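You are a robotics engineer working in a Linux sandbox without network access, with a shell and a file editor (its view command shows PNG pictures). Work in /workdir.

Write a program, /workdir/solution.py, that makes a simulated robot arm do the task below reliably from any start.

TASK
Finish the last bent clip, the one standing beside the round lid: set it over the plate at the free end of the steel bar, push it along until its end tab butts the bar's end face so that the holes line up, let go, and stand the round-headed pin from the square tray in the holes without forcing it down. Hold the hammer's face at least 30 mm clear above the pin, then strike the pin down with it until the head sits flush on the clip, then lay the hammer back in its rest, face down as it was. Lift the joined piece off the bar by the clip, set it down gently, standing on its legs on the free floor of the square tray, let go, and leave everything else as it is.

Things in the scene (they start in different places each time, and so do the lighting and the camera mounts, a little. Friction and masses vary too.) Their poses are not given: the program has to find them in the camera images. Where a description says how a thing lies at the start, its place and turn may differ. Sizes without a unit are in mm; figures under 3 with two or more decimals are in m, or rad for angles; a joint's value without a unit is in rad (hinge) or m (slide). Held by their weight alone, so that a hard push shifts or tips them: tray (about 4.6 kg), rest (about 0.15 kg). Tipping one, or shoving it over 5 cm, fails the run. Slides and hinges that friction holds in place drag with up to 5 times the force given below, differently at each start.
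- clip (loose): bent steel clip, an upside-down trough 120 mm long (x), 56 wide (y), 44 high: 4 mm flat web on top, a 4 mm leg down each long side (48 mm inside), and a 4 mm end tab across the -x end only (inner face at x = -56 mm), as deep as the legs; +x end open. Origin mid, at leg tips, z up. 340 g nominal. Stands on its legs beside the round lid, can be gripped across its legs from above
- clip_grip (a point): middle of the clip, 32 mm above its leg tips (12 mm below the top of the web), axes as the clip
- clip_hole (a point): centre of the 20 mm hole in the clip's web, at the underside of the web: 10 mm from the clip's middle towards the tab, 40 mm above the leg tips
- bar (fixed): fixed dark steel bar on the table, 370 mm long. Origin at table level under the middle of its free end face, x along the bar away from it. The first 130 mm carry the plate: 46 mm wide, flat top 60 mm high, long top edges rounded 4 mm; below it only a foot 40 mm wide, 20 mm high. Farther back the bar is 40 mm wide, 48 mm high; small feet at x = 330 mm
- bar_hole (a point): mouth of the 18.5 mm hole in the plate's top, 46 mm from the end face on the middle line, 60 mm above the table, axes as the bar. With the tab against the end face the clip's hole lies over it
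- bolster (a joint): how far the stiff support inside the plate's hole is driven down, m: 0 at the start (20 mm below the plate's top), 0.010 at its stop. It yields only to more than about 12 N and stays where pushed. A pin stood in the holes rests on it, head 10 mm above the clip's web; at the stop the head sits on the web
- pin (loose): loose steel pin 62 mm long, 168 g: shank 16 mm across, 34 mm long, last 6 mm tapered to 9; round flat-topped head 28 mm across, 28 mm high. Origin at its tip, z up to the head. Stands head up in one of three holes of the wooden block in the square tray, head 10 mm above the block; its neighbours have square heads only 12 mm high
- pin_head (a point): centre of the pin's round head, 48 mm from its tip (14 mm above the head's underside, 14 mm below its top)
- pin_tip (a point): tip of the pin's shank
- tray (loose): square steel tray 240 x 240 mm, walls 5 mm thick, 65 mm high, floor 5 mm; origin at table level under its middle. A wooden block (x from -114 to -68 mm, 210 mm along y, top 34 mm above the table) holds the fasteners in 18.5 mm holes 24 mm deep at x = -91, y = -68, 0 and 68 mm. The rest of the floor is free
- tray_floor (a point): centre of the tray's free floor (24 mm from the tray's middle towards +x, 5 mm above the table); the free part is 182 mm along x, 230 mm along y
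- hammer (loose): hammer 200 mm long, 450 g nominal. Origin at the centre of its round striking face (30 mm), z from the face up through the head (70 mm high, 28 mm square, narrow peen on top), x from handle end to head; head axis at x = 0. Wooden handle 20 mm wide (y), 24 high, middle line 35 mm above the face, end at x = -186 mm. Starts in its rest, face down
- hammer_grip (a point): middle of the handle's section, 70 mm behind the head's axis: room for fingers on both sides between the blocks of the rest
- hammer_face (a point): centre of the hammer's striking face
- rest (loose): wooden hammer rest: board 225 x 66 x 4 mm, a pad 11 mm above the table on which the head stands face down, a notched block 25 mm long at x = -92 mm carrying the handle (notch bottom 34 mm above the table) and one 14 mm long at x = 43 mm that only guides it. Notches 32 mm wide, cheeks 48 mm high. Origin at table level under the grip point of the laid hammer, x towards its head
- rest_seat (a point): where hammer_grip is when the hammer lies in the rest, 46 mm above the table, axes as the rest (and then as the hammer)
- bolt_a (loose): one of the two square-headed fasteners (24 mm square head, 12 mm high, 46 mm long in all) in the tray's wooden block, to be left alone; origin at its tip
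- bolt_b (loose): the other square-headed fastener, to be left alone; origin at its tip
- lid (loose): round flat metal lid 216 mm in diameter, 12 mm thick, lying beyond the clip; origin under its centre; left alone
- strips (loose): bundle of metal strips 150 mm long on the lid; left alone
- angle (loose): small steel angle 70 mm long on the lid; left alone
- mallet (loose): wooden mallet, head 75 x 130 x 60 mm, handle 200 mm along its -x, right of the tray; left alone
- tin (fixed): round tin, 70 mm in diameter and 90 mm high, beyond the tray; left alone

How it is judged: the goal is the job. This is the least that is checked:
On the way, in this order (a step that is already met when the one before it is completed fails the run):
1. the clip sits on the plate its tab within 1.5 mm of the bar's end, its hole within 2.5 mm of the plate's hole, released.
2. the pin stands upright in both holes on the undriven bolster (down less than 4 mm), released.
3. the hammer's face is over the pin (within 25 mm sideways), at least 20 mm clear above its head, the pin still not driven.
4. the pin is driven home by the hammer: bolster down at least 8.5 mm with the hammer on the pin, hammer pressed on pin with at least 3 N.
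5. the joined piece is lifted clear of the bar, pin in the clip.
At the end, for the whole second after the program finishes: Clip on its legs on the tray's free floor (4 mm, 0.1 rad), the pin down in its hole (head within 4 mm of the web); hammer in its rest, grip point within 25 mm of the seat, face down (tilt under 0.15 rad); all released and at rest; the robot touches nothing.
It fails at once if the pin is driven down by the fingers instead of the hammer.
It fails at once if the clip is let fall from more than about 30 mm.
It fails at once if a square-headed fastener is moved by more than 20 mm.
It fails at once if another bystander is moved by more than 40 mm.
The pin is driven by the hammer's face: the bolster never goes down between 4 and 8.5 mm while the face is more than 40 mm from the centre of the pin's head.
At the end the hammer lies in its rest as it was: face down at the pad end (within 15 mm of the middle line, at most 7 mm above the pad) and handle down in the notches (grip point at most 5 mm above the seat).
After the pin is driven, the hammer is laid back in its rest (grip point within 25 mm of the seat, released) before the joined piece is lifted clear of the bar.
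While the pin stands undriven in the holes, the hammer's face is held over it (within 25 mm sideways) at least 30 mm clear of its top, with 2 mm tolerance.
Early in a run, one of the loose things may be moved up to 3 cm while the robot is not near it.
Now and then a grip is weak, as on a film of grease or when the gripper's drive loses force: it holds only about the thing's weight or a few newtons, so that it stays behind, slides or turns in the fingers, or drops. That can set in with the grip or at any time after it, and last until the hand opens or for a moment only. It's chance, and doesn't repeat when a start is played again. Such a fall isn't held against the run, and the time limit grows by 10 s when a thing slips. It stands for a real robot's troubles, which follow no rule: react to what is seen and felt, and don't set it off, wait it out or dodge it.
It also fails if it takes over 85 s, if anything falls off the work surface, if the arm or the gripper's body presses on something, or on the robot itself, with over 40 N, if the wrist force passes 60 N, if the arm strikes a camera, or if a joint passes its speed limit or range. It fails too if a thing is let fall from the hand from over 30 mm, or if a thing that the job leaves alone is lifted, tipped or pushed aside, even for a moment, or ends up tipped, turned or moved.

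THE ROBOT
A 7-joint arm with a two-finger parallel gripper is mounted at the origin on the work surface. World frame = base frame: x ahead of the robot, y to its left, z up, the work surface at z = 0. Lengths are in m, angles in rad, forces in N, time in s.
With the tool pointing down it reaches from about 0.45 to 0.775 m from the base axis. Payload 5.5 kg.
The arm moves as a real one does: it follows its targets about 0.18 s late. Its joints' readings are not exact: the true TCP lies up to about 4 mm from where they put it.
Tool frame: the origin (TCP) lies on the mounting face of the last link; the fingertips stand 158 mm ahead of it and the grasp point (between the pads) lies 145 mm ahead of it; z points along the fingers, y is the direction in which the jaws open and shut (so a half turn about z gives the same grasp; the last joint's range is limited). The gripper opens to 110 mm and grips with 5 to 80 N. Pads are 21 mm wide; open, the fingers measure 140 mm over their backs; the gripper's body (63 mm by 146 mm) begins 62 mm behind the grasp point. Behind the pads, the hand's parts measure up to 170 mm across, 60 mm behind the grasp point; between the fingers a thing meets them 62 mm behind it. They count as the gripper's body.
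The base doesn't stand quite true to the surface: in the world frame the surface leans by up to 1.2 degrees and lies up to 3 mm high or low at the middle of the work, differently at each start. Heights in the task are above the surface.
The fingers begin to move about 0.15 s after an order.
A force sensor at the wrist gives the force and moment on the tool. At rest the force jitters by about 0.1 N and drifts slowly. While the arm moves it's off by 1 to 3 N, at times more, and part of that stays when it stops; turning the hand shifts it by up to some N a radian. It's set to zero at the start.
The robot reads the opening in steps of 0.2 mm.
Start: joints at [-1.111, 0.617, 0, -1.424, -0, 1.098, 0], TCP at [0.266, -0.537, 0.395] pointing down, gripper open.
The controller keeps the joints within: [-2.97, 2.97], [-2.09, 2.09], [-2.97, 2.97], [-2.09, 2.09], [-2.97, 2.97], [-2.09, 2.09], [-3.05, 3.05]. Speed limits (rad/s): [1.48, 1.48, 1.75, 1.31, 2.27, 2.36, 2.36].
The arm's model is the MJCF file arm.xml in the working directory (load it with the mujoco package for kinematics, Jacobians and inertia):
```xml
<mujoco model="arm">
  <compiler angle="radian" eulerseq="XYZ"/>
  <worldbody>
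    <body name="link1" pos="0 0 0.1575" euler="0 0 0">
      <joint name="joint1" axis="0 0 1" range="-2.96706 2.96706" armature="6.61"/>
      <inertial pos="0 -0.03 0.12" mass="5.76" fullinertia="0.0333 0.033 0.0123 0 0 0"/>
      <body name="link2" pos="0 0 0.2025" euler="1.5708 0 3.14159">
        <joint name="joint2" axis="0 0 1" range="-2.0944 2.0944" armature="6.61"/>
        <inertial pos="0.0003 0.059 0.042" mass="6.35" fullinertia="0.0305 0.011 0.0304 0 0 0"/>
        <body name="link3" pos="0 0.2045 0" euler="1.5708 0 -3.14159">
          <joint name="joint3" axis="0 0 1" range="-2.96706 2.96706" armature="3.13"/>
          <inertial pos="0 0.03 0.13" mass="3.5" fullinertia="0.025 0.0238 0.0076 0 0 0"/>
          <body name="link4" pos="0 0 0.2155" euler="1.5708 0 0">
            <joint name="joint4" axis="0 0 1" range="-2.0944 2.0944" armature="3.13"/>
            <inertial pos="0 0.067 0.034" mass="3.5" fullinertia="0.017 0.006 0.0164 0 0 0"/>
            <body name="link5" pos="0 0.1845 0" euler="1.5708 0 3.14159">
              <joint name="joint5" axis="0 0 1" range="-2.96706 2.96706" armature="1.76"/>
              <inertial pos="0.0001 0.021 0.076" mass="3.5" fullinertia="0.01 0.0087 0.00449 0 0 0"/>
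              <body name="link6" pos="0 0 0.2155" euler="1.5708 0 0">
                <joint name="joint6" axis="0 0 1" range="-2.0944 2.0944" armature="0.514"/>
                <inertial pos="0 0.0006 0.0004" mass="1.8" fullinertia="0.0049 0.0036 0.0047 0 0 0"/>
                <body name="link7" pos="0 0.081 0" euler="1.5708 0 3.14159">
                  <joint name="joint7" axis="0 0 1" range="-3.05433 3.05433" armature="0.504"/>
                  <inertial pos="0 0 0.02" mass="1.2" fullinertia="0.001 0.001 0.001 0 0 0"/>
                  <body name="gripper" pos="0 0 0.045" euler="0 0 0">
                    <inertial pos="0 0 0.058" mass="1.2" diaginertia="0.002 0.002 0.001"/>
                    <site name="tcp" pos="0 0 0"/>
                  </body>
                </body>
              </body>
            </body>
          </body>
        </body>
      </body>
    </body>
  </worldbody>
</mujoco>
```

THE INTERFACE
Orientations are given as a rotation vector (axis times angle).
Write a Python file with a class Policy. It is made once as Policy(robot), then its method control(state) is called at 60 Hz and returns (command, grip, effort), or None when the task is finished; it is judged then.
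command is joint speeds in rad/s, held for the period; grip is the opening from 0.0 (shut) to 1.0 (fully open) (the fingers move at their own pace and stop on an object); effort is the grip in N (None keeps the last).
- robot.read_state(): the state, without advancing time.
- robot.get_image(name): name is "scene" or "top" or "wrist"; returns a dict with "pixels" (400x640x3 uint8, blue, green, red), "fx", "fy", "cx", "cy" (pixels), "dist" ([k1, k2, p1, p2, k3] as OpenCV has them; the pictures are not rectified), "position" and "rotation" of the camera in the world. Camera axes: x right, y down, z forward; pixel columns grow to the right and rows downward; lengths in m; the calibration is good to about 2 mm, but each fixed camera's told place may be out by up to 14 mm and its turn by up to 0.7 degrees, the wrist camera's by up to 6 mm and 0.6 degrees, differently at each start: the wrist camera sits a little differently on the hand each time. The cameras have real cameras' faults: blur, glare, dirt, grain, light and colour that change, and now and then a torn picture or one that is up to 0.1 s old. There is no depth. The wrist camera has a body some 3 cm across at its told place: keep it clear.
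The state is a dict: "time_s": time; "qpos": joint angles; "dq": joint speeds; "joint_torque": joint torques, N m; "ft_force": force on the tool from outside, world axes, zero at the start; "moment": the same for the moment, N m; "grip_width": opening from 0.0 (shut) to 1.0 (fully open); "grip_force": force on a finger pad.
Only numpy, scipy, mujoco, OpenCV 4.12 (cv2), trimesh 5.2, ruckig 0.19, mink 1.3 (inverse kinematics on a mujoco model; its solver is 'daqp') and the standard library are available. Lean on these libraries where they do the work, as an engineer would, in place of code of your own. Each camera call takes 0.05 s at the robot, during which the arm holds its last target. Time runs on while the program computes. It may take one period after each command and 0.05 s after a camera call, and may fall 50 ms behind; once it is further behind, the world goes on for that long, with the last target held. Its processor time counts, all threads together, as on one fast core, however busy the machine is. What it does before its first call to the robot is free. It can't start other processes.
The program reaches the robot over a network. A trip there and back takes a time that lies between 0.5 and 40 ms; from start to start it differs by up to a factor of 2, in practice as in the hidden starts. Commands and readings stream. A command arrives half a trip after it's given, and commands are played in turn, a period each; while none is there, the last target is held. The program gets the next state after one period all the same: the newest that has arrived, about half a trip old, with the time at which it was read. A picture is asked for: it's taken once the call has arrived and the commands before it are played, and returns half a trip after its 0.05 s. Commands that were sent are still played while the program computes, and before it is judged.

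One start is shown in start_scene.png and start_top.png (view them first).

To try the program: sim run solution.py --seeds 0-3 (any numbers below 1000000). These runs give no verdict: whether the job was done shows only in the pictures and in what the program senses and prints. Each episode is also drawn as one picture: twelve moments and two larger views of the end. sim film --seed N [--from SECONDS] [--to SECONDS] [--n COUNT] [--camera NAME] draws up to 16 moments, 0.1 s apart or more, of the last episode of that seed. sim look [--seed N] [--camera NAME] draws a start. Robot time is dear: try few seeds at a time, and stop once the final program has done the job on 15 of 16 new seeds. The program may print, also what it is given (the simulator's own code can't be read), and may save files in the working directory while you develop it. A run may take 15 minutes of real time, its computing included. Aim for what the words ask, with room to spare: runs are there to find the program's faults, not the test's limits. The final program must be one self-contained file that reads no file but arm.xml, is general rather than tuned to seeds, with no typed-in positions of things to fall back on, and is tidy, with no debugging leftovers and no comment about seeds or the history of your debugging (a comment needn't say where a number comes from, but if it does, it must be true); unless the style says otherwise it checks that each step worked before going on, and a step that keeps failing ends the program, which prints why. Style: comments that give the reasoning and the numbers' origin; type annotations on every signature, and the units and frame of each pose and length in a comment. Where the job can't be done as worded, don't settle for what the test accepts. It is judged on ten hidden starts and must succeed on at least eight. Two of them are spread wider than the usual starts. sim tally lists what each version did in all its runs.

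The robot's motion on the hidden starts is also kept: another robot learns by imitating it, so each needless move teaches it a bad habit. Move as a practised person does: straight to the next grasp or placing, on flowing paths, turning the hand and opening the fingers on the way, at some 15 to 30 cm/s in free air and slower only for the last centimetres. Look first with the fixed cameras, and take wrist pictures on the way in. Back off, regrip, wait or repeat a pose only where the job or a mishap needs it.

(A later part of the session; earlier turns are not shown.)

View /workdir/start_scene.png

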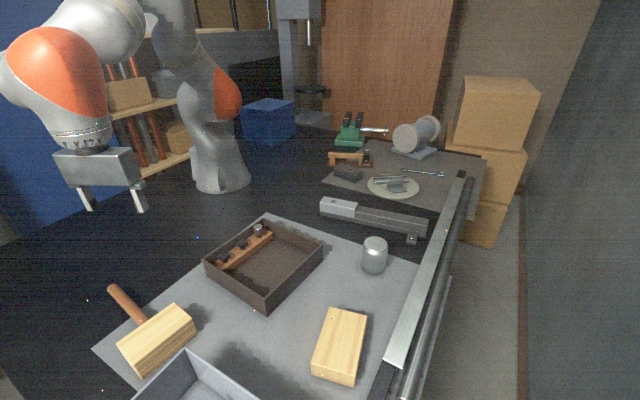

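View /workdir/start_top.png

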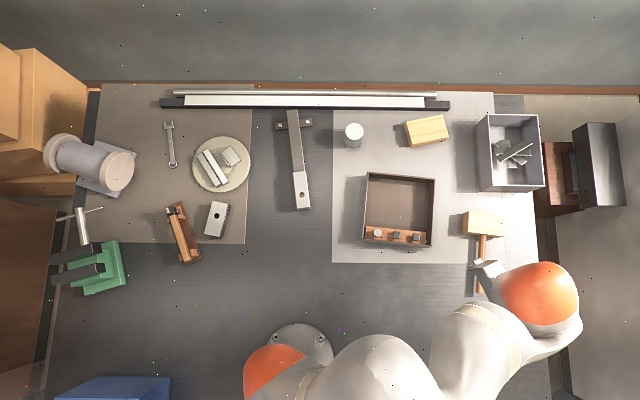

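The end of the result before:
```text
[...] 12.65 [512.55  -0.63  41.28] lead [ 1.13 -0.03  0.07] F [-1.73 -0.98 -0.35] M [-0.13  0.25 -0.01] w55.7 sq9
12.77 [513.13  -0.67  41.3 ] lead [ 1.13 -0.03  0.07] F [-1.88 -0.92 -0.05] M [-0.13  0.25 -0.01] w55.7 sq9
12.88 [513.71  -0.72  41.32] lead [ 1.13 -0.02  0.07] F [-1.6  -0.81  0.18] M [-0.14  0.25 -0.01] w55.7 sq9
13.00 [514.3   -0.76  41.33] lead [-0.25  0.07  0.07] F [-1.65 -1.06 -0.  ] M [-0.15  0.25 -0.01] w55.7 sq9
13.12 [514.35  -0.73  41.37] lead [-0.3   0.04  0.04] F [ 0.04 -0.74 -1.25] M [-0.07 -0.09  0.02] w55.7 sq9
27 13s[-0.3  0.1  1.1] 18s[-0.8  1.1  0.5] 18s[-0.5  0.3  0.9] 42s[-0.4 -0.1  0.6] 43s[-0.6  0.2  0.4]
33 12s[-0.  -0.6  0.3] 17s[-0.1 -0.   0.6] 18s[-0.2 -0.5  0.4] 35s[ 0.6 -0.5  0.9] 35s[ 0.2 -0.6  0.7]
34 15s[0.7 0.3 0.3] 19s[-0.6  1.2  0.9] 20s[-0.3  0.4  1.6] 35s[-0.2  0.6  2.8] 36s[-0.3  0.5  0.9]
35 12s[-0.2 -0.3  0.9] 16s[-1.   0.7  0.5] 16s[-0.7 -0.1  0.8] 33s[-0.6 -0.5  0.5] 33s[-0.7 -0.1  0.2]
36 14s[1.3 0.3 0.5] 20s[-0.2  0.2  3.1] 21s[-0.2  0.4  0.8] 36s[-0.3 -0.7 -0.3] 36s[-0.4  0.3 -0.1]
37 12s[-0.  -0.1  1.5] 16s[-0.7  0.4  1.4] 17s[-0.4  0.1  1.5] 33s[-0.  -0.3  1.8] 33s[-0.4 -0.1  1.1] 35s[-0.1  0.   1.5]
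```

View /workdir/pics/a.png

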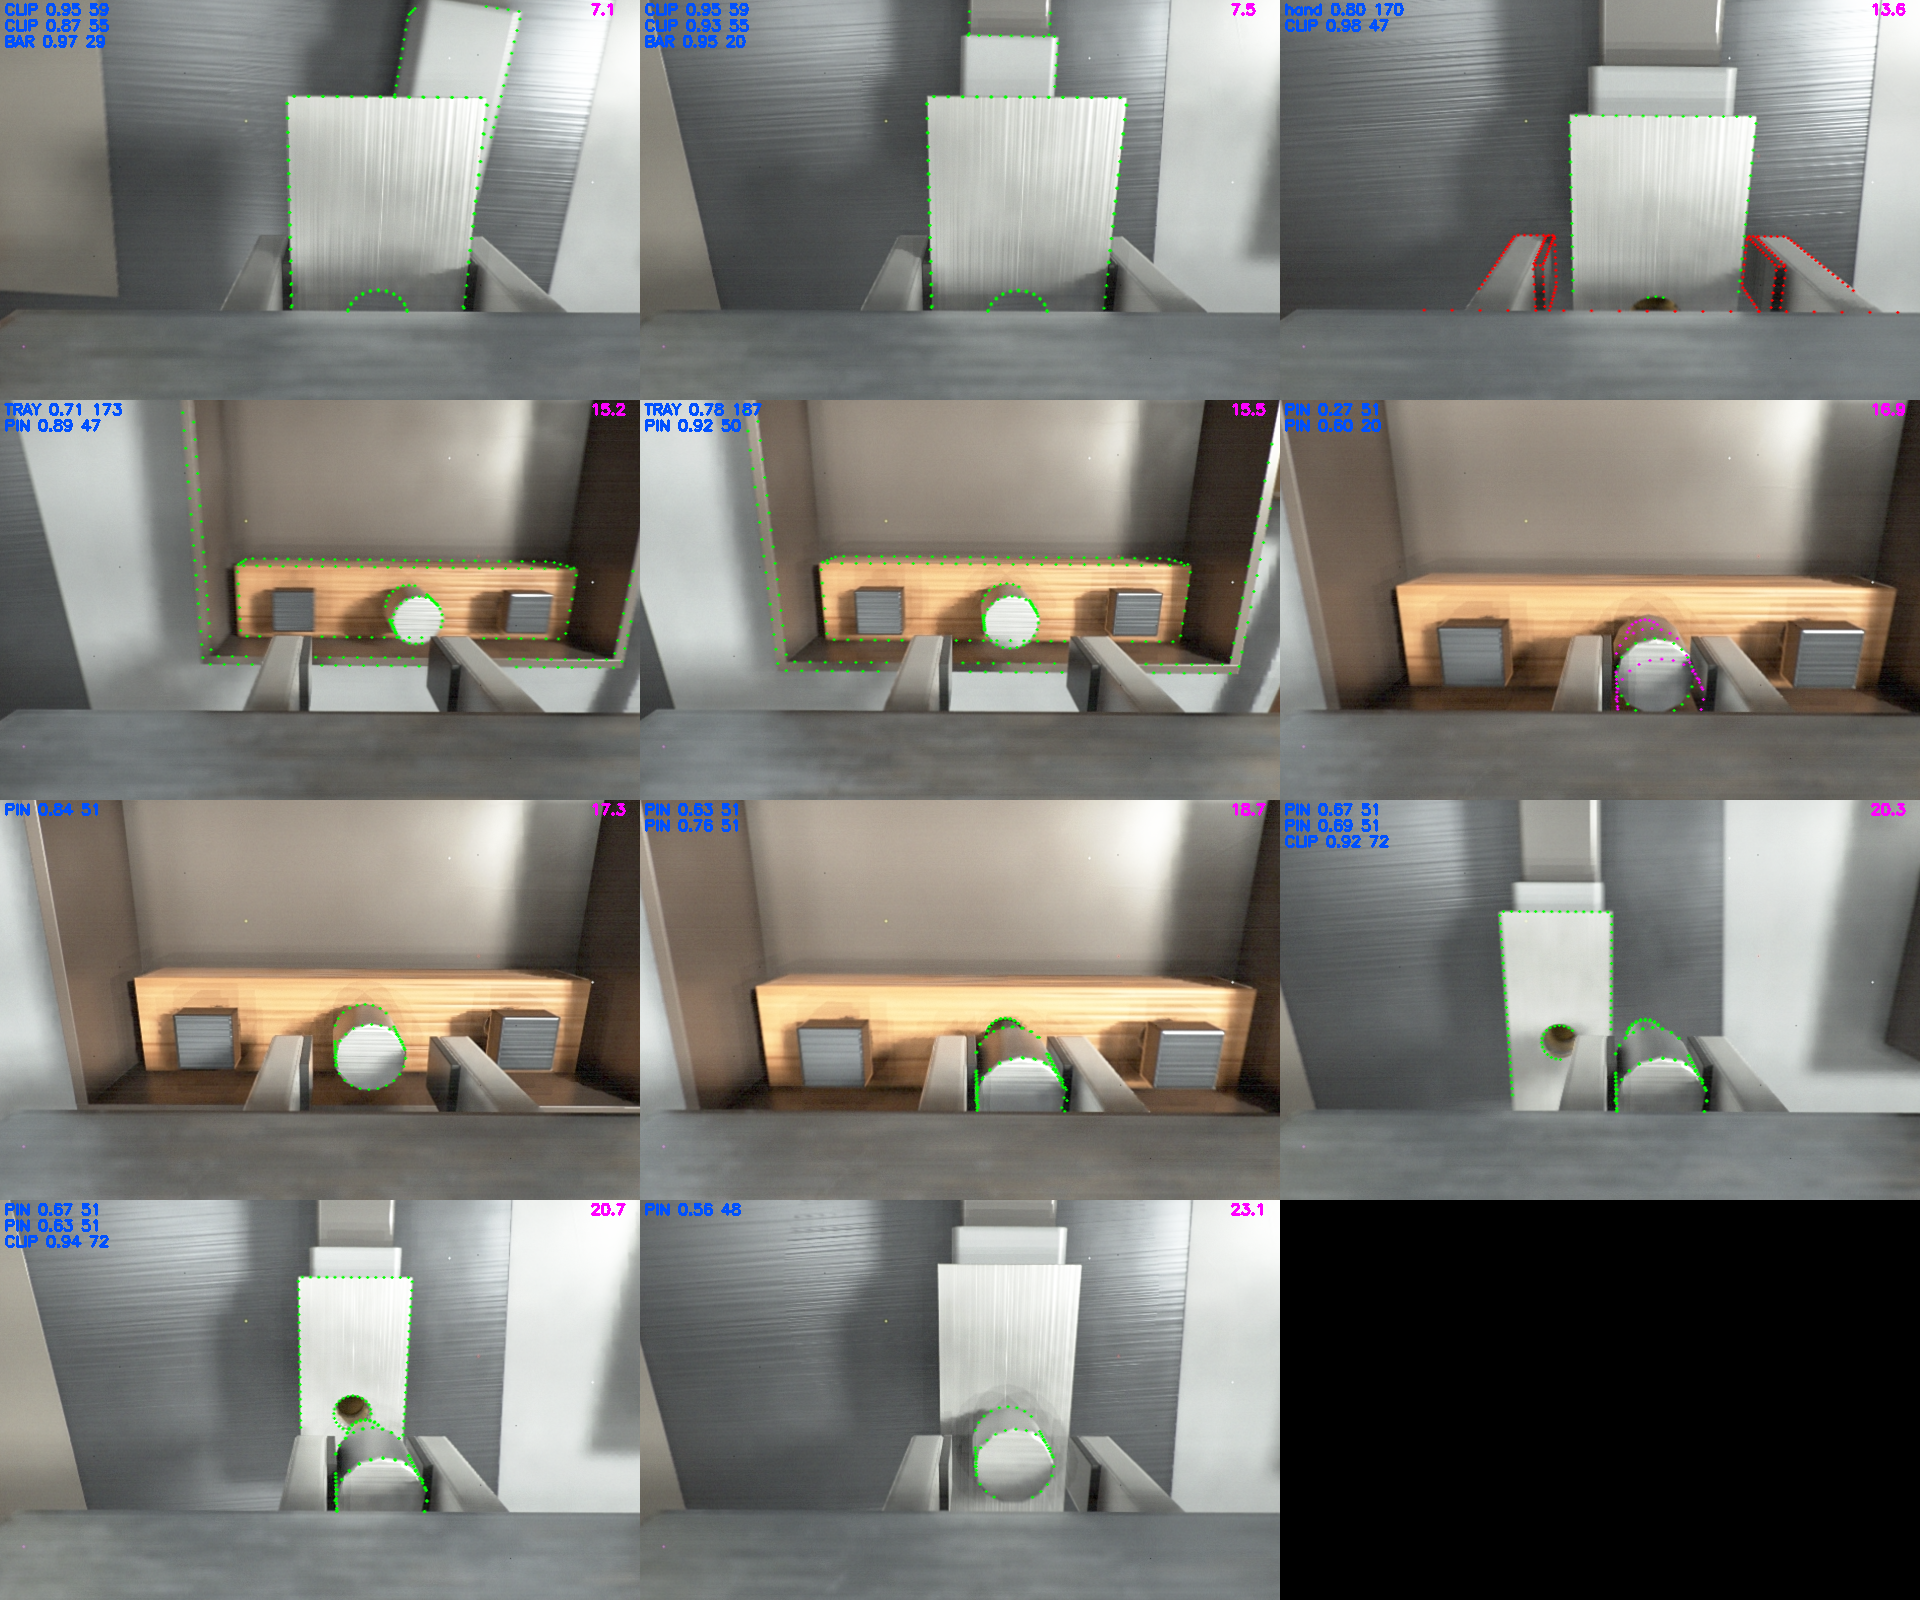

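```bash
cd /workdir && cat src/g_job.py; python -m pyflakes --version; cat src/*.py > solution.py; awk 'length>110{print FILENAME": "FNR": "length}' src/*.py
```

```bash
cd /workdir && cat src/f_body.py
```

```text

# ---------------------------------------------------------------------------- the job

@dataclass(frozen=True)
class Errand:
    """One thing to be carried to a seat."""
    name: str
    grip: Grip
    holder: str
    seat: Array  # the thing's pose in the holder's frame
    slack: float  # m sideways by which it may be seen off the seat
    stray: float  # m round its expected place in which it is looked for, once let go
    lying: Array | None  # how it must land to be gripped again after a fall; as for search_below


# The openings leave 8 to 15 mm on each side; the pin's keeps the fingers' backs off the tray's
# wall, 47 mm from it. The pads' friction was measured at about 1.2, so these efforts hold eight
# times the weight, yet let the thing slide before a jam can bring 60 N to the wrist. Only the
# hammer gets all there is, against turning under the blow.
SEAT_CLIP = Errand("clip", Grip(width=0.056, opening=0.073, effort=14, gentle=9),
                   "bar", CLIP_ON_BAR, 0.0025, 0.02, np.eye(4))
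STAND_PIN = Errand("pin", Grip(width=0.028, opening=0.045, effort=10, gentle=5),
                   "bar", PIN_ON_BOLSTER, 0.005, 0.015, None)
# On the table the hammer stands on its face's rim and its handle's end, 0.13 rad head up.
LAY_HAMMER = Errand("hammer", Grip(width=0.020, opening=0.062, effort=80, gentle=20),
                    "rest", HAMMER_IN_REST, 0.012, 0.035, from_twist([0.07, 0, 0.002, 0, -0.13, 0]))
DELIVER = Errand("clip", Grip(width=0.056, opening=0.073, effort=17, gentle=10),
                 "tray", CLIP_IN_TRAY, 0.025, 0.02, np.eye(4))
HAND_ON_CLIP = pose(z=0.029)  # clip frame: about level with its centre of mass
HAND_ON_PIN = pose(z=0.046)  # pin frame: the pads cover the head, the tips 9 mm above the block
HAND_ON_HAMMER = pose(-0.056, 0, 0.035)  # hammer frame: near the head, 11 mm from the guide block
POISE = 0.045  # m from the hammer's face to the pin before the blow; the task asks for 30 mm
SWUNG = 0.2  # rad that the hammer may turn in the fingers before it has to be gripped anew


class Lost(Exception):
    """The job cannot go on; the text says why."""


class Policy(Skills):
    """The job, step by step. Each step starts from wherever things are, so it can be repeated."""

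    def __init__(self, robot: Any) -> None:
        super().__init__(robot)
        self.steps: Steps | None = None
        self.driven = False  # the pin is home
        self.just_seen = False  # the thing to fetch was seen from where the hand now stands

    def control(self, state: dict[str, Any]) -> tuple[Array, float, float] | None:
        self.sense(state)
        if self.steps is None:
            self.arm.start(state["qpos"])
            self.steps = self.job()
        try:
            next(self.steps)
        except StopIteration:
            return None
        return self.arm.step(), self.opening / FULL_OPENING, self.effort

    def job(self) -> Steps:
        try:
            self.survey()
            for self.errand, step in ((SEAT_CLIP, self.seat_clip), (STAND_PIN, self.stand_pin),
                                      (LAY_HAMMER, self.drive_pin), (DELIVER, self.deliver)):
                yield from self.persist(step)
            self.say("done")
        except (Lost, Mishap) as why:
            self.say(f"giving up: {why}")
            self.arm.glide(np.zeros(3))
        yield from self.wait(0.4)

    def persist(self, step: Callable[[], Steps]) -> Steps:
        """Do a step, recovering from up to four mishaps."""
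        for attempt in range(5):
            try:
                if attempt:
                    yield from self.recover()
                return (yield from step())
            except Mishap as why:
                self.say(str(why))
        raise Lost(f"the step with the {self.errand.name} keeps failing")

    # ---- parts that the steps share

    def seat(self) -> Array:
        """The present errand's seat, world frame."""
        return self.scene.world(self.errand.holder) @ self.errand.seat

    def bring(self, where: Callable[[], Array]) -> Callable[[], Array]:
        """The hand's goal that puts the held thing at a pose; both world frame."""
        return lambda: where() @ inverse(self.scene.local(self.held))

    def off_seat(self) -> float:
        """How far the present errand's thing lies from its seat, sideways, m."""
        return float(np.linalg.norm((inverse(self.seat()) @ self.scene.world(self.errand.name))[:2, 3]))

    def seated(self) -> bool:
        """Whether the thing lies in its seat; it may have slipped into it by itself."""
        return not self.held and self.off_seat() < self.errand.slack

    def fetch(self, at: Callable[[], Array], route: Route, clear: float, passing: Sequence[str] = (),
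              **reaches: float) -> Steps:
        """Grip the errand's thing with the hand at a pose (world frame), and lift it to `clear` m.

        reaches: what to look for on the way in, as for look.
        """
        name, grip = self.errand.name, self.errand.grip
        if self.held:
            return
        self.opening = grip.opening
        known = self.just_seen and np.linalg.norm((at() - self.hand)[:2, 3]) < 0.008
        self.just_seen = False

        def look() -> bool:
            return name in self.look(**reaches) and all(self.scene.things[each].seen for each in reaches)

        yield from self.travel(at, route, None if known else look, passing=passing)
        yield from self.grasp(name, grip)
        yield from self.lift(clear)

    def leave(self, clear: float) -> Steps:
        """Let go, and on the way up to `clear` m see that the thing lies in its seat."""
        errand = self.errand

        def check() -> None:
            holder = {} if self.scene.things[errand.holder].seen else {errand.holder: 0.025}
            if not any(errand.name in self.look(**holder, **{errand.name: errand.stray}) for _ in range(3)):
                raise Mishap(f"the {errand.name} does not show where it was put")
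            if not self.seated():
                raise Mishap(f"the {errand.name} lies {self.off_seat() / MM:.1f} mm off its seat")
            self.say(f"the {errand.name} is in its seat on the {errand.holder}, {self.off_seat() / MM:.1f} mm off")

        yield from self.release(errand.seat[2, 3])
        yield from self.rise(clear, check)

    # ---- the steps. Their heights come from what has to be cleared, plus some 10 mm:
    # the plate is 60 mm high, the tray 65, the hammer 81, the standing pin 102, and the
    # fingertips reach 13 mm below the grasp point.

    def seat_clip(self) -> Steps:
        scene = self.scene
        # Pictures of the tray and the bar on the way to the clip also tell the table's lean.
        yield from self.fetch(lambda: scene.world("clip") @ HAND_ON_CLIP,
                              Route(top=0.16, safe=0.11, gate=0.038, looks=(0.15, 0.095)), clear=0.085,
                              passing=[name for name in ("tray", "bar") if not scene.things[name].seen],
                              clip=WIDE)
        if not scene.things["bar"].seen:  # from right above, the clip would hide the plate
            yield from self.travel(self.bring(lambda: scene.world("bar") @ pose(0.05, -0.075, 0.11)),
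                                   Route(top=0.14, safe=0.135, gate=0.0, looks=(0.01,)),
                                   lambda: "bar" in self.look(bar=0.035))
        # It comes down with its tab 10 mm short of the bar's end, and is then pushed home.
        gap = 0.010
        goal = self.bring(lambda: self.seat() @ pose(-gap))
        yield from self.travel(goal, Route(top=0.13, safe=0.118, gate=0.047, looks=(0.13, 0.0)),
                               lambda: bool(self.look(bar=0.006)), handover=0.035)
        try:
            yield from self.lower(goal, force=6)
        except Jam:
            scene.things["bar"].seen = False
            raise
        yield from self.feel(self.seat()[:3, 0], gap, speed=0.03, force=7, margin=0.0)
        yield from self.leave(clear=0.085)

    def stand_pin(self) -> Steps:
        scene = self.scene
        if self.seated():
            return (yield from self.rise(0.122))

        def at_pin() -> Array:  # world frame; the jaws open along the block, where there is room
            return scene.table @ pose(*scene.local("pin")[:3, 3], yaw_of(scene.local("tray"))) @ HAND_ON_PIN

        yield from self.fetch(at_pin, Route(top=0.15, safe=0.105, gate=0.036, looks=(0.13, 0.075)), clear=0.10,
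                              tray=WIDE, pin=0.02)
        goal = self.bring(self.seat)
        yield from self.travel(goal, Route(top=0.14, safe=0.128, gate=0.030, looks=(0.11, 0.0)),
                               lambda: bool(self.look(clip=NEAR)), handover=0.035)
        # Little more than the pin's weight ends the move: the bolster would yield at 12 N.
        yield from self.lower(goal, force=1.8, speed=0.04)
        yield from self.leave(clear=0.122)

    def drive_pin(self) -> Steps:
        if self.driven and self.seated():
            return (yield from self.rise(0.10))
        if self.held and not self.driven and (self.weak or self.swung()):
            yield from self.lay_hammer()  # it cannot strike like that, so it is gripped anew
        yield from self.fetch(lambda: self.scene.world("hammer") @ HAND_ON_HAMMER,
                              Route(top=0.17, safe=0.115, gate=0.04, looks=(0.14, 0.09)), clear=0.07,
                              rest=WIDE, hammer=LAY_HAMMER.stray)
        if not self.driven:
            yield from self.strike()
        yield from self.lay_hammer()

    def swung(self) -> bool:
        """Whether the hammer has turned far in the fingers."""
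        return abs(to_twist(self.scene.local("hammer"))[4]) > SWUNG

    def sagging(self) -> bool:
        """Whether the wrist misses the level hammer's moment, measured at 0.1 N m or more."""
        return all(abs(moment - self.bare_moment) < 0.055 for moment in self.moments[-9:])

    def watch_hammer(self, **reaches: float) -> bool:
        """As look, while the hammer is carried level; raises once it is not."""
        seen = self.look(**reaches)
        if self.swung():
            raise Mishap("the hammer has swung in the fingers")
        return bool(seen)

    def strike(self) -> Steps:
        """Poise the hammer over the pin, and drive the pin home with one blow."""
        scene, arm = self.scene, self.arm
        stroke = 0.010  # m, the bolster's
        on_pin = self.bring(lambda: scene.world("bar") @ PIN_ON_BOLSTER @ pose(z=0.062))
        yield from self.travel(lambda: pose(z=POISE) @ on_pin(),
                               Route(top=0.182, safe=0.175, gate=0.0, looks=(0.0,)), self.watch_hammer,
                               alarm=self.sagging)
        for _ in range(round(0.25 / DT)):
            yield
            self.check_grip()
        if self.weak or self.slid or self.sagging():
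            self.slid = True
            self.look()
            raise Mishap("the hammer is not held firmly enough to strike")
        self.tare()
        # The blow ends 1 mm past the stop, which the hammer's give in the fingers takes up.
        # Sent 0.07 s ahead, the lagging arm still has speed when the face meets the pin.
        up = scene.table[:3, 2]
        end = arm.coordinates(pose(*-(stroke + 0.001) * up) @ on_pin(), arm.plan.position[2])
        arm.plan.aim(end[:5])
        arm.lift.aim(end[5:], 0.30, vigour=3.0)
        arm.lead = 0.07
        for _ in range(round(1.0 / DT)):
            yield
            self.check_grip()
            if arm.lift.time_left() < DT and (self.hand[2, 3] < end[5] + 0.002 or self.load() @ up > 22):
                break
        arm.lead = 0.0
        # The bolster gives at 12 N, so nearly twice that shows that the head is down on the web.
        yield from self.feel(-up, 0.0, TOUCH, force=22, margin=0.0)
        force = self.load() @ up
        self.slid = force < 22
        self.look()
        proud = (inverse(on_pin()) @ self.hand)[2, 3] + stroke
        if force < 22 or not -0.006 < proud < 0.004:
            raise Mishap(f"the pin is not home: {proud / MM:.1f} mm to go at {force:.0f} N")
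        self.say(f"the pin is home: it takes {force:.0f} N, {proud / MM:.1f} mm from where flush was expected")
        self.driven = True
        yield from self.rise(0.14)

    def lay_hammer(self) -> Steps:
        if self.swung():
            yield from self.level_hammer()
        else:
            goal = self.bring(self.seat)
            yield from self.travel(goal, Route(top=0.155, safe=0.10, gate=0.022, looks=(0.15, 0.07)),
                                   lambda: self.watch_hammer(rest=NEAR), handover=0.04, alarm=self.sagging)
            yield from self.lower(goal, force=4)
        yield from self.leave(clear=0.10 if self.driven else 0.06)

    def level_hammer(self) -> Steps:
        """Lay down a hammer that hangs head down, by up to 1.2 rad, where its handle meets the
        gripper's body. The hand tips back to make up for some of that, stands the face's rim on
        the pad, and swings the loosely held handle down about the rim."""
        scene = self.scene
        rim = pose(0.015)  # hammer frame
        # The wrist, 0.27 m behind the grasp point, cannot come nearer the base than 0.43 m.
        most = np.clip((np.hypot(*self.seat()[:2, 3]) - 0.43) / 0.27, 0.0, 0.45)  # rad

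        def hand_at(share: float) -> Array:  # world frame; share 1: as the hammer hangs, 0: level
            held = scene.local("hammer")
            swing = to_twist(held)[4]
            pitch = share * (swing - np.clip(swing, -0.3, most))
            hammer = self.seat() @ rim @ from_twist([0, 0, 0, 0, pitch, 0]) @ inverse(rim)
            return hammer @ pose(*inverse(held)[:3, 3]) @ from_twist([0, 0, 0, 0, -share * swing, 0])

        yield from self.travel(lambda: hand_at(1), Route(top=0.19, safe=0.16, gate=0.045, looks=(0.0,)),
                               lambda: bool(self.look(rest=NEAR)), handover=0.04)
        self.tare()
        short = yield from self.feel(-scene.table[:3, 2], (self.arm.reference - hand_at(1))[2, 3], 0.04,
                                     force=5.5, margin=0.0)
        self.effort = 6.0
        for share in np.linspace(1, 0, round(1.2 / DT)):
            # 2 mm low, the rim bears on the pad; the fingertips must stay above the 48 mm cheeks.
            hand = pose(z=share * short - 0.002) @ hand_at(share)
            if self.height(hand) < 0.064 or np.linalg.norm(self.load()) > 22:
                break
            self.arm.aim(hand)
            yield
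        yield from self.wait(0.3)
        scene.place("hammer", HAMMER, inverse(self.hand) @ self.seat(), True, SLID)
        scene.things["rest"].seen = False  # it may have been dragged

    def deliver(self) -> Steps:
        scene = self.scene
        scene.things["clip"].shape = JOINED
        if self.seated():
            return (yield from self.rise(0.075))
        yield from self.fetch(lambda: scene.world("clip") @ HAND_ON_CLIP,
                              Route(top=0.15, safe=0.125, gate=0.062, looks=(0.13, 0.0)), clear=0.10, clip=NEAR)
        # The floor has 30 mm to spare all round, and the tray was seen when the pin was fetched.
        goal = self.bring(self.seat)
        yield from self.travel(goal, Route(top=0.125, safe=0.11, gate=0.018, looks=(0.08,)),
                               lambda: bool(self.look()), handover=0.04)
        yield from self.lower(goal, force=5)
        yield from self.leave(clear=0.075)

    def recover(self) -> Steps:
        """After a mishap: keep a thing that hangs in the fingers; else let go and find it again."""
        scene, arm, errand = self.scene, self.arm, self.errand
        name = errand.name
        arm.lead = 0.0
        arm.glide(np.zeros(3))
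        yield  # for a fresh reading: the hand has gone on during any picture
        # The targets run ahead of the hand. A descent, or a lift that fails, must end at once.
        ahead = arm.lift.position[0] - self.hand[2, 3]
        if ahead < 0 or (self.held and not self.lifted):
            arm.lift.reset([self.hand[2, 3] + np.clip(ahead, 0.001, 0.006)])
        guesses, lost_at = [scene.things[name]], None
        if self.held:
            if self.lifted and self.width > self.grip.width - 0.005:
                self.effort = self.effort if self.weak else self.grip.effort
                return (yield from self.rise(self.height(self.hand) + 0.01))
            self.held, self.slid, self.weak, lost_at = None, False, False, self.last_held
            scene.place(name, self.source.shape, upright(inverse(scene.table) @ self.seat(), errand.seat[2, 3]))
            guesses = [thing for thing in (self.source, scene.things[name])
                       if np.linalg.norm((scene.table @ thing.nominal @ thing.lying - lost_at)[:2, 3]) < 0.04]
        # The fingers also open off whatever they may have struck.
        self.opening = max(errand.grip.opening, self.width + 0.008 * (self.squeeze > 1))
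        yield from self.wait(0.35)
        yield from self.find_again(guesses, scene.world(name) if lost_at is None else lost_at)
        if name == "hammer":  # it may have dragged its light rest along
            scene.things["rest"].seen = self.just_seen = False

    def find_again(self, guesses: Sequence[Thing], lost_at: Array) -> Steps:
        """Look for the errand's thing in its likely places, then all round a pose (world frame)."""
        scene, errand = self.scene, self.errand
        name = errand.name

        def found() -> bool:
            for scene.things[name] in guesses:
                if any(self.look(**{name: errand.stray}) for _ in range(2)):
                    return True
            return False

        self.just_seen = found()
        if self.just_seen:
            return
        # From higher up the view is wider, and any glare lies elsewhere.
        yield from self.rise(0.13)
        self.opening = FULL_OPENING
        above = scene.table @ pose(*(inverse(scene.table) @ lost_at)[:2, 3], 0.20, yaw_of(self.hand)) @ pose(-0.04)
        yield from self.travel(lambda: above, Route(top=0.20, safe=0.19, gate=0.0, looks=()), None)
        if not found() and (errand.lying is None or not any(self.search_below(name, errand.lying) for _ in range(2))):
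            raise Lost(f"the {name} does not stand upright anywhere near where it was last")
4.1.0 Python 3.13.15 on Linux
src/c_vision.py: 133: 129
src/c_vision.py: 146: 118
src/e_arm.py: 72: 111
src/f_body.py: 140: 111
src/f_body.py: 211: 115
src/f_body.py: 309: 111
src/g_job.py: 131: 115
src/g_job.py: 172: 111
src/g_job.py: 245: 111
src/g_job.py: 298: 112
src/g_job.py: 323: 112
src/g_job.py: 350: 115
src/g_job.py: 352: 118
```

```text

# ---------------------------------------------------------------------------- senses

class Mishap(Exception):
    """A step did not work; the text says why."""


class Jam(Mishap):
    """A held thing does not go into its seat."""


CARRIED = ("clip", "pin", "hammer")
PAD_PLANE = from_twist([0, 0, 0, np.pi / 2, 0, 0])  # hand frame: its x-y plane lies between the pads
WIDE = 0.055  # m a thing may be off after the top camera: 14 mm, 0.7 degrees, and a shove of 3 cm
NEAR = 0.012  # m it may be off once the wrist camera has seen it, or the thing that holds it
SEEN = 0.45  # the least share of a thing's visible edges that must be found


def centred(held: Array) -> Array:
    """A pose in the hand frame, squared up and centred as two flat pads do it."""
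    return from_twist([held[0, 3], 0, held[2, 3], 0, np.arctan2(held[0, 2], held[2, 2]), 0])


def upright(frame: Array, height: float) -> Array:
    """The upright pose with the same x, y and yaw, at a height (m); table frame."""
    return pose(frame[0, 3], frame[1, 3], height, yaw_of(frame))


class Senses:
    """What the robot reads, feels and sees."""

    def __init__(self, robot: Any) -> None:
        self.robot, self.arm = robot, Arm()
        self.held: str | None = None
        self.slid = False  # the held thing may have moved in the fingers since it was last seen
        self.shaken = False  # it has been seen to have moved there
        self.forces: list[Array] = []  # N, world axes, one per period
        self.moments: list[float] = []  # N m about the jaws' axis, one per period
        self.zero = np.zeros(3)  # N, world axes: the force at the last tare

    def sense(self, state: dict[str, Any]) -> None:
        self.time = state["time_s"]
        self.hand, self.velocity = self.arm.measure(state["qpos"], state["dq"])  # world frame
        self.width, self.squeeze = state["grip_width"] * FULL_OPENING, state["grip_force"]  # m, N
        self.forces.append(np.array(state["ft_force"]))
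        self.moments.append(float(self.hand[:3, 1] @ state["moment"]))

    def say(self, text: str) -> None:
        print(f"{self.time:5.1f} s  {text}")

    def tare(self) -> None:
        """The sensor's offset wanders with the hand's motion, so it is taken just before a touch."""
        self.zero = np.mean(self.forces[-8:], axis=0)

    def load(self) -> Array:
        """The force on the hand since the last tare; N, world axes."""
        return self.forces[-1] - self.zero

    def height(self, frame: Array) -> float:
        """How high a pose (world frame) lies above the table, m."""
        return float((inverse(self.scene.table) @ frame)[2, 3])

    def survey(self) -> None:
        """Find the pads with the wrist camera, and every thing roughly with the top camera."""
        wrist = Picture(self.robot.get_image("wrist"), 2)
        self.scene = scene = Scene(inverse(self.hand) @ wrist.told)
        self.calibrated = False
        self.see_fingers(wrist, self.hand)
        top = Picture(self.robot.get_image("top"), 1)
        places = grid(0.80, 0.010)  # ahead of the base: the arm's reach, and a margin round it
        places = places[(places[:, 0] > 0.15) & (np.hypot(*places.T) > 0.33)]
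        for name, far, shape in (("tray", TRAY, TRAY), ("bar", BAR, BAR),
                                 ("rest", LAID_HAMMER, REST), ("clip", FAR_CLIP, CLIP)):
            for _ in range(3):
                score, where = find_among(top, far, inverse(top.told), np.eye(4), places, 0.010)
                if score > 0.25:
                    break
                top = Picture(self.robot.get_image("top"), 1)  # it may have been torn or glared
            else:
                raise Mishap(f"the top camera does not find the {name}")
            scene.place(name, shape, where, seen=False)
            places = places[~self.covers(name, places)]
            if name == "tray":  # right of it lies the mallet, whose handle looks like the hammer's
                places = places[places[:, 1] > where[1, 3]]
        # Of the three heads the pin's, bare steel and the highest, is the brightest from above.
        glints = []
        for slot in PIN_SLOTS:
            head = apply(inverse(top.told) @ scene.local("tray") @ slot, [0, 0, 0.055])
            u, v = np.round(top.project(head)).astype(int)
            glints.append(top.smooth[v - 1:v + 2, u - 1:u + 2].mean())
        self.pin_slot = PIN_SLOTS[int(np.argmax(glints))]  # tray frame
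        scene.place("pin", PIN, scene.local("tray") @ self.pin_slot, seen=False)
        scene.place("hammer", HAMMER, scene.local("rest") @ HAMMER_IN_REST, seen=False)

    def covers(self, name: str, places: Array) -> Array:
        """Which places (m, table x and y) lie within a thing's outline."""
        local = apply(inverse(self.scene.local(name)), np.c_[places, np.zeros(len(places))])[:, :2]
        corners = self.scene.things[name].shape.edges[:, :2]
        return ((local > corners.min(0)) & (local < corners.max(0))).all(1)

    def see_fingers(self, picture: Picture, hand: Array) -> None:
        """Refine the camera's mount against the pads; hand: world frame."""
        shape, start = hand_shape(self.width), inverse(self.scene.mount)
        pitches = np.zeros(1)
        if not self.calibrated:
            pitches = np.linspace(-0.018, 0.018, 5)  # the pads hardly tell it, the body's edge does
            tries = [picture.search(shape, start, pose(z=z), grid(0.009, 0.0007), np.zeros(1), 0, 200)
                     for z in np.linspace(-0.008, 0.008, 9)]
            scores, poses = max(tries, key=lambda result: result[0].max())
            start = start @ poses[scores.argmax()]
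        fits = [picture.fit(shape, start @ from_twist([0, 0, 0, 0, pitch, 0]), (0.002,) * 3 + (0.008,) * 3,
                            (4, 2.5, 2)) for pitch in pitches]
        fit = max(filter(None, fits), key=lambda each: each.merit, default=None)
        if fit and fit.support > 0.6:
            self.calibrated = True
            self.scene.add(None, fit, hand, self.velocity)
            self.scene.solve()

    def see_held(self, picture: Picture, hand: Array) -> bool:
        """Measure how the held thing sits. Flat pads only let it slide and turn in their plane.

        The pose it had when gripped is better known than one picture of it can tell, so it is
        given up only if another fits clearly better.
        """
        scene = self.scene
        shape, before, view = scene.things[self.held].shape, scene.local(self.held), inverse(scene.mount)
        fit = picture.fit(shape, view @ before, (0.001, 0.0006, 0.001, 0.005, 0.01, 0.005), (4, 2.5, 2))
        merit = fit.merit if fit else 0.0
        doubtful = self.slid or merit < 0.3
        # It turns about the pads, so the search does too; the hammer can swing head down.
        pivot = inverse(PAD_PLANE) @ before
        turns = np.radians(np.arange(-21, 70, 3) if doubtful else [-6, -3, 0, 3, 6])
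        shifts = grid(0.021, 0.003) + [0, -0.009] if doubtful else grid(0.009, 0.003) + [0, -0.006]
        other = picture.locate(shape, view @ PAD_PLANE, pivot, shifts, -turns,
                               (0.002, 0.0006, 0.002, 0.005, 0.02, 0.005), about_origin=True)
        if other and other.support > SEEN and other.merit > merit + (0.03 if self.slid else 0.11):
            fit, self.shaken = other, True
            scene.place(self.held, shape, centred(scene.mount @ fit.pose), True, SLID)
            x, _, z, _, turn, _ = to_twist(scene.local(self.held)) - to_twist(before)
            self.say(f"the {self.held} has moved in the fingers: {np.hypot(x, z) / MM:.0f} mm, {turn:.2f} rad")
        if not fit or fit.support < SEEN:
            return False
        self.slid = False
        scene.add(self.held, fit, hand, self.velocity)
        return True

    def see_thing(self, picture: Picture, name: str, hand: Array, reach: float) -> bool:
        """Fit a thing that lies within `reach` m of where it is believed to; hand: world frame."""
        scene, thing = self.scene, self.scene.things[name]
        ground, before = inverse(hand @ scene.mount) @ scene.table, scene.local(name)
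        if name == "pin":
            picture.blockers.append((PIN_SOCKET, ground @ before))
        # A corner of a thing is enough to refine its pose, but not to find it anew.
        enough = 0.3 * len(thing.shape.outline(inverse(ground @ before)[:3, 3])[0])
        if len(picture.visible(thing.shape, ground @ before)[0]) < (20 if thing.seen else enough):
            return False
        # Steps of yaw that move the rim by 3 mm; none for the round pin.
        yaws = np.arange(-5, 6) * 0.003 / min(thing.shape.radius(), 0.17)
        if name == "pin":
            yaws = np.zeros(1)
        elif thing.seen:
            yaws = yaws[3:-3]
        elif name == "clip":  # only its hole tells its ends apart, which is best seen from near
            yaws = np.r_[yaws, yaws + np.pi]
        fit = picture.locate(thing.shape, ground, before, grid(reach, 0.003), yaws,
                             (0.004, 0.004, 0.006, 0.012, 0.012, 0.03), 0.15 * thing.seen)
        # Wood grain and brush marks could stand in for a small thing's edges, but only faintly;
        # and the bar's bare plate can stand in for half of the clip's.
        if (not fit or fit.count < 20 or fit.merit < (0.3 if name in CARRIED else 0.2)
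                or fit.support < (0.62 if thing.shape is CLIP else SEEN)):
            return False
        found = inverse(ground) @ fit.pose
        if not thing.seen or np.linalg.norm(found[:2, 3] - before[:2, 3]) > 0.008:
            if fit.count < enough:
                return False
            scene.place(name, thing.shape, upright(found @ inverse(thing.lying), thing.nominal[2, 3]),
                        lying=thing.lying)
        scene.add(name, fit, hand, self.velocity)
        return True

    def find_contents(self, picture: Picture, holder: str, hand: Array) -> None:
        """Having seen the tray or the rest, expect the pin or hammer in it; hand: world frame."""
        scene = self.scene
        if holder == "rest" and not scene.things["hammer"].seen:
            scene.place("hammer", HAMMER, scene.local("rest") @ HAMMER_IN_REST, seen=False)
        if holder == "tray" and not scene.things["pin"].seen:
            # A round head, 72 mm up, must show; the top camera's choice stands unless beaten.
            tray = inverse(hand @ scene.mount) @ scene.world("tray")
            scores = [picture.search(PIN_TOP, tray, slot, grid(0.006, 0.001), np.zeros(1), 0)[0].max()
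                      + 0.25 * (slot is self.pin_slot) for slot in PIN_SLOTS]
            if len(picture.visible(PIN_TOP, tray @ self.pin_slot)[0]) > 20:
                self.pin_slot = PIN_SLOTS[int(np.argmax(scores))]
            scene.place("pin", PIN, scene.local("tray") @ self.pin_slot, seen=False)

    def wrist_picture(self) -> tuple[Picture, Array]:
        """A wrist picture that knows the fingers are in the way, and the hand's pose (world frame)."""
        picture = Picture(self.robot.get_image("wrist"), 2)
        picture.blockers = [(hand_shape(self.width), inverse(self.scene.mount))]
        return picture, picture.told @ inverse(self.scene.told_mount)

    def look(self, **reaches: float) -> set[str]:
        """Take a wrist picture, and learn about the held thing and the named ones from it.

        reaches: for each name, the m by which that thing may be off. Returns those that showed.
        """
        scene, seen = self.scene, set()
        picture, hand = self.wrist_picture()
        if self.held:
            if self.see_held(picture, hand):
                seen.add(self.held)
            picture.blockers.append((scene.things[self.held].shape, inverse(scene.mount) @ scene.local(self.held)))
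        elif self.width > 0.065 and abs(self.width - self.opening) < MM:  # narrower pads are seen edge on
            blockers, picture.blockers = picture.blockers, []
            self.see_fingers(picture, hand)
            picture.blockers = blockers
        picture.margin = 1.5 * MM
        for name, reach in reaches.items():
            if self.see_thing(picture, name, hand, reach):
                seen.add(name)
                self.find_contents(picture, name, hand)
        scene.solve()
        return seen

    def search_below(self, name: str, lying: Array) -> bool:
        """Look all round below the hand for a fallen thing, on the table or the tray's floor.

        lying: the pose in which it comes to rest, in an upright frame on the ground.
        """
        scene, shape = self.scene, self.scene.things[name].shape
        picture, hand = self.wrist_picture()
        ground = inverse(hand @ scene.mount) @ scene.table
        places = grid(0.14, 0.005) + (inverse(scene.table) @ hand)[:2, 3]
        where = find_among(picture, shape, ground, lying, places[~self.covers("bar", places)], 0.005)[1]
        where[2, 3] = CLIP_IN_TRAY[2, 3] * self.covers("tray", where[None, :2, 3])[0]
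        fit = picture.fit(shape, ground @ where @ lying, (0.004,) * 3 + (0.03,) * 3)
        if not fit or fit.support < 0.55 or fit.count < 40:
            return False
        scene.place(name, shape, where, lying=lying)
        scene.add(name, fit, hand, self.velocity)
        scene.solve()
        return True


# ---------------------------------------------------------------------------- skills

# m/s at contact. Measured: a flat landing builds up to 200 N/mm, and the arm goes on for some
# 0.03 s after it is stopped.
TOUCH = 0.005


@dataclass(frozen=True)
class Grip:
    """How a thing is held."""
    width: float  # m between the pads
    opening: float  # m on the way in and out
    effort: float  # N while it is carried
    gentle: float  # N while it is set down, when giving in the fingers limits the contact force


@dataclass(frozen=True)
class Route:
    """A way from one place to the next; heights are the grasp point's above the table, m."""
    top: float  # the height of the crossing
    safe: float  # the crossing ends before the hand is lower than this
    gate: float  # m above the goal; passed only when lined up with a goal that has been seen
    looks: tuple[float, ...]  # m of way left at which wrist pictures are taken


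class Skills(Senses):
    """Moves and grips. Methods of type Steps take robot time."""

    def __init__(self, robot: Any) -> None:
        super().__init__(robot)
        self.opening, self.effort = FULL_OPENING, 20.0  # m, N: the orders to the fingers
        self.efforts: list[float] = []  # N, one per period of the present grip
        self.firm_at = 0.0  # s, when a squeeze against a weak grip may end
        self.weak = False  # the pads press less than ordered

    def wait(self, seconds: float) -> Steps:
        for _ in range(round(seconds / DT)):
            yield

    def check_grip(self) -> None:
        """Once a period: is the thing still there, and do the pads press as ordered?"""
        if not self.held:
            return
        if self.width < self.grip.width - 0.005:
            raise Mishap(f"the {self.held} has slipped out of the fingers")
        if self.squeeze > 2:
            self.last_held = self.scene.world(self.held, self.hand)  # world frame
        self.efforts.append(self.effort)
        # An order shows within 0.1 s, and a sound grip reads true to 1 %.
        if self.squeeze < 0.93 * min(self.efforts[-8:]) and len(self.efforts) > 4:
            if not self.weak:
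                self.say(f"the grip on the {self.held} is weak ({self.squeeze:.0f} N): squeezing harder")
            self.weak, self.slid, self.effort, self.firm_at = True, True, 80.0, self.time + 0.3
        elif self.weak and self.time > self.firm_at:
            self.weak, self.slid, self.effort = False, True, self.grip.effort

    def rise(self, clear: float, check: Callable[[], None] | None = None) -> Steps:
        """Go straight up, and return, still rising, when the way sideways is free.

        clear: the grasp point's height above the table for that, m.
        check: looks at the step just done, once the hand is 12 mm up; raises if it is wrong.
        """
        arm, start = self.arm, self.hand[2, 3]
        arm.plan.aim(arm.plan.position)
        if check or self.height(arm.reference) < clear:
            arm.lift.aim([max(arm.lift.position[0] - self.height(arm.reference) + clear + 0.03, start + 0.04)])
        while check or self.height(arm.reference) < clear:
            yield
            self.check_grip()
            if check and self.held and self.weak:
                raise Mishap(f"the grip is too weak to lift the {self.held}")
            if check and self.hand[2, 3] > start + 0.012:
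                check, _ = None, check()

    def travel(self, goal: Callable[[], Array], route: Route, look: Callable[[], bool] | None,
               handover: float = 0.0, passing: Sequence[str] = (),
               alarm: Callable[[], bool] | None = None) -> Steps:
        """Rise, cross and come down in one flowing move, looking on the way in.

        goal: gives the hand's pose (world frame) by the newest estimate.
        look: takes a picture, and tells whether the goal was seen in it; None if it is known.
        handover: if given, return at the gate, still sinking at this speed (m/s).
        passing: things to take a picture of as the hand passes over them.
        alarm: tells when the held thing feels wrong, which calls for a look at once.
        """
        arm, looks, passing = self.arm, list(route.looks) if look else [], list(passing)
        sighted, tries, yaw = not look, 0, None
        sinking = np.linalg.norm((goal() - self.hand)[:2, 3]) < 0.008  # already over it, after a mishap
        for _ in range(round(10 / DT)):
            was_weak = self.weak
            self.check_grip()
            if alarm and alarm():
                self.slid, was_weak, alarm = True, True, None
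            if was_weak and not self.weak and look:
                sighted = look() or sighted
            target = goal()
            place = arm.coordinates(target, yaw)
            yaw, height = place[2], arm.lift.position[0]
            table = height - self.height(arm.reference)  # world z of the surface below the hand
            arm.plan.aim(place[:5])
            to_go, above = arm.plan.time_left(), height - place[5] - route.gate  # s, m
            sinking = sinking or to_go < max(height - table - route.safe, 0) / SINK + 0.15
            unsure = not sighted or bool(looks) or (self.slid and not self.weak)
            # Open fingers have 8 mm to spare on each side, so they may line up as they go down.
            askew = handover or np.abs(arm.plan.position - place[:5]) @ [1, 1, 0.05, 0, 0] > 0.005
            if not sinking:
                arm.lift.aim([max(table + route.top, place[5] + route.gate, height)])
            elif unsure or (askew and above > -0.003 and to_go > max(above, 0) / SINK + 0.03):
                arm.lift.aim([place[5] + route.gate], SINK)
            else:
                # Easing off with the way left, the hand meets the last centimetres slowly.
                left = above if handover else height - place[5]
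                arm.lift.aim(place[5:], min(SINK, (handover or 0.05) + 3 * abs(left)))
                there = abs(left) < MM and to_go < DT and np.linalg.norm((self.hand - target)[:3, 3]) < 0.003
                if left < 0.004 if handover else there:
                    return
            if sinking and np.linalg.norm(self.forces[-1]) > 25:
                arm.lift.reset([self.hand[2, 3] + 0.002])
                raise Mishap("something is in the way")
            way = (np.linalg.norm((self.hand - target)[:2, 3])
                   + (self.hand[2, 3] if sinking else table + route.top) - place[5])
            waiting = sinking and unsure and abs(above) < 0.003 and to_go < DT
            if looks and (way < looks[0] or sinking and above < 0.02 and to_go < 0.1) or waiting:
                looks, tries = looks[1:], tries + waiting
                sighted = look() or sighted
                if tries > 3:
                    raise Mishap("the wrist camera does not find what it looks for")
                if waiting and not sighted:  # glare and blur pass
                    yield from self.wait(0.15)
            elif passing and arm.coordinates(self.hand)[1] > arm.coordinates(self.scene.world(passing[0]))[1]:
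                self.look(**{passing.pop(0): WIDE})
            yield
        raise Mishap("the hand does not get to its goal")

    def feel(self, direction: Array, expected: float, speed: float, force: float, margin: float,
             back: float = 0.0, relax: bool = False) -> Steps:
        """Move along a direction (world frame), giving way sideways, until something pushes back.

        expected: m from the reference to where contact should come; it goes 8 mm past that.
        speed: m/s at most, down to TOUCH from `margin` m before. force: N that count as contact.
        back: m to draw back on contact, which takes the load off at once.
        relax: loosen the grip just before contact; any earlier, a greasy thing would fall far.
        Returns by how many m the hand stopped short of the expected place.
        """
        start = self.arm.reference[:3, 3]
        while True:
            self.check_grip()
            load = self.load()
            against = -load @ direction
            left = expected - (self.arm.reference[:3, 3] - start) @ direction
            near = left < margin + 0.003
            if relax and near and not self.weak:
                self.effort = self.grip.gentle
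            # Farther out, a chamfer may rub; only a real stop ends the move there.
            if against > (force if near else max(force, 10.0)) or left < -0.008:
                stop, lag = self.arm.reference, (self.arm.reference - self.hand)[:3, 3] @ direction
                stop[:3, 3] -= direction * (lag + back)
                self.arm.halt(stop)
                return left + lag
            # 2 N of the side force may be the sensor's; 0.2 mm/s per N is stable on steel.
            side = load + against * direction
            excess = max(np.linalg.norm(side) - 2.0, 0)
            pace = np.clip(TOUCH + 4 * (left - margin), TOUCH, max(speed / (1 + (excess / 3) ** 2), TOUCH))
            self.arm.glide(direction * pace + 0.0002 * excess * unit(side))
            yield

    def lower(self, goal: Callable[[], Array], force: float, speed: float = 0.05) -> Steps:
        """Lower the held thing to a hand pose (world frame) until it is borne; raises if it jams.

        Speed in m/s and force in N, as for feel.
        """
        self.tare()
        up = self.scene.table[:3, 2]
        margin = 0.005 if self.shaken or self.slid else 0.0005
        short = yield from self.feel(-up, (self.arm.reference - goal())[:3, 3] @ up, speed, force, margin,
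                                     back=0.0003, relax=True)
        if short > 0.007:  # a jam, unless the thing has slid down in the fingers
            self.slid = True
            self.look()
            short = (self.hand - goal())[:3, 3] @ up
        if short > 0.010:
            raise Jam(f"the {self.held} stops {short / MM:.0f} mm above its seat")

    def grasp(self, name: str, grip: Grip) -> Steps:
        """Close the fingers where they are, and check width and squeeze."""
        self.opening, self.effort = 0.0, grip.effort
        self.bare_moment = float(np.mean(self.moments[-6:]))  # N m, of the empty hand
        for _ in range(round(0.8 / DT)):
            yield
            if self.squeeze > 0.9 * grip.effort:
                break
        if abs(self.width - grip.width) > 0.003:
            raise Mishap(f"the fingers closed to {self.width / MM:.0f} mm, which is not the {name}")
        if self.squeeze < 0.9 * grip.effort:
            raise Mishap(f"the grip on the {name} is weak ({self.squeeze:.0f} N)")
        scene = self.scene
        self.source, self.last_held = scene.things[name], scene.world(name)  # where it lay
        scene.place(name, self.source.shape, centred(inverse(self.hand) @ scene.world(name)), True, GRIPPED)
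        self.held, self.grip, self.efforts = name, grip, []
        self.weak = self.slid = self.shaken = self.lifted = False

    def lift(self, clear: float) -> Steps:
        """Lift the gripped thing to `clear` (as for rise), and see that it comes along."""
        def check() -> None:
            gripped = self.scene.local(self.held)
            self.look()
            if (gripped - self.scene.local(self.held))[2, 3] > 0.006:
                raise Mishap(f"the {self.held} stays behind")
            self.lifted = True

        yield from self.rise(clear, check)

    def release(self, height: float) -> Steps:
        """Let go of a thing whose origin is now `height` m above the table.

        Returns as soon as the pads are off it.
        """
        name, self.held, self.slid, self.opening = self.held, None, False, self.grip.opening
        where = inverse(self.scene.table) @ self.scene.world(name, self.hand)
        self.scene.place(name, self.scene.things[name].shape, upright(where, height))
        for _ in range(round(1.0 / DT)):
            yield
            if self.width > self.grip.width + 0.002:
                return
```

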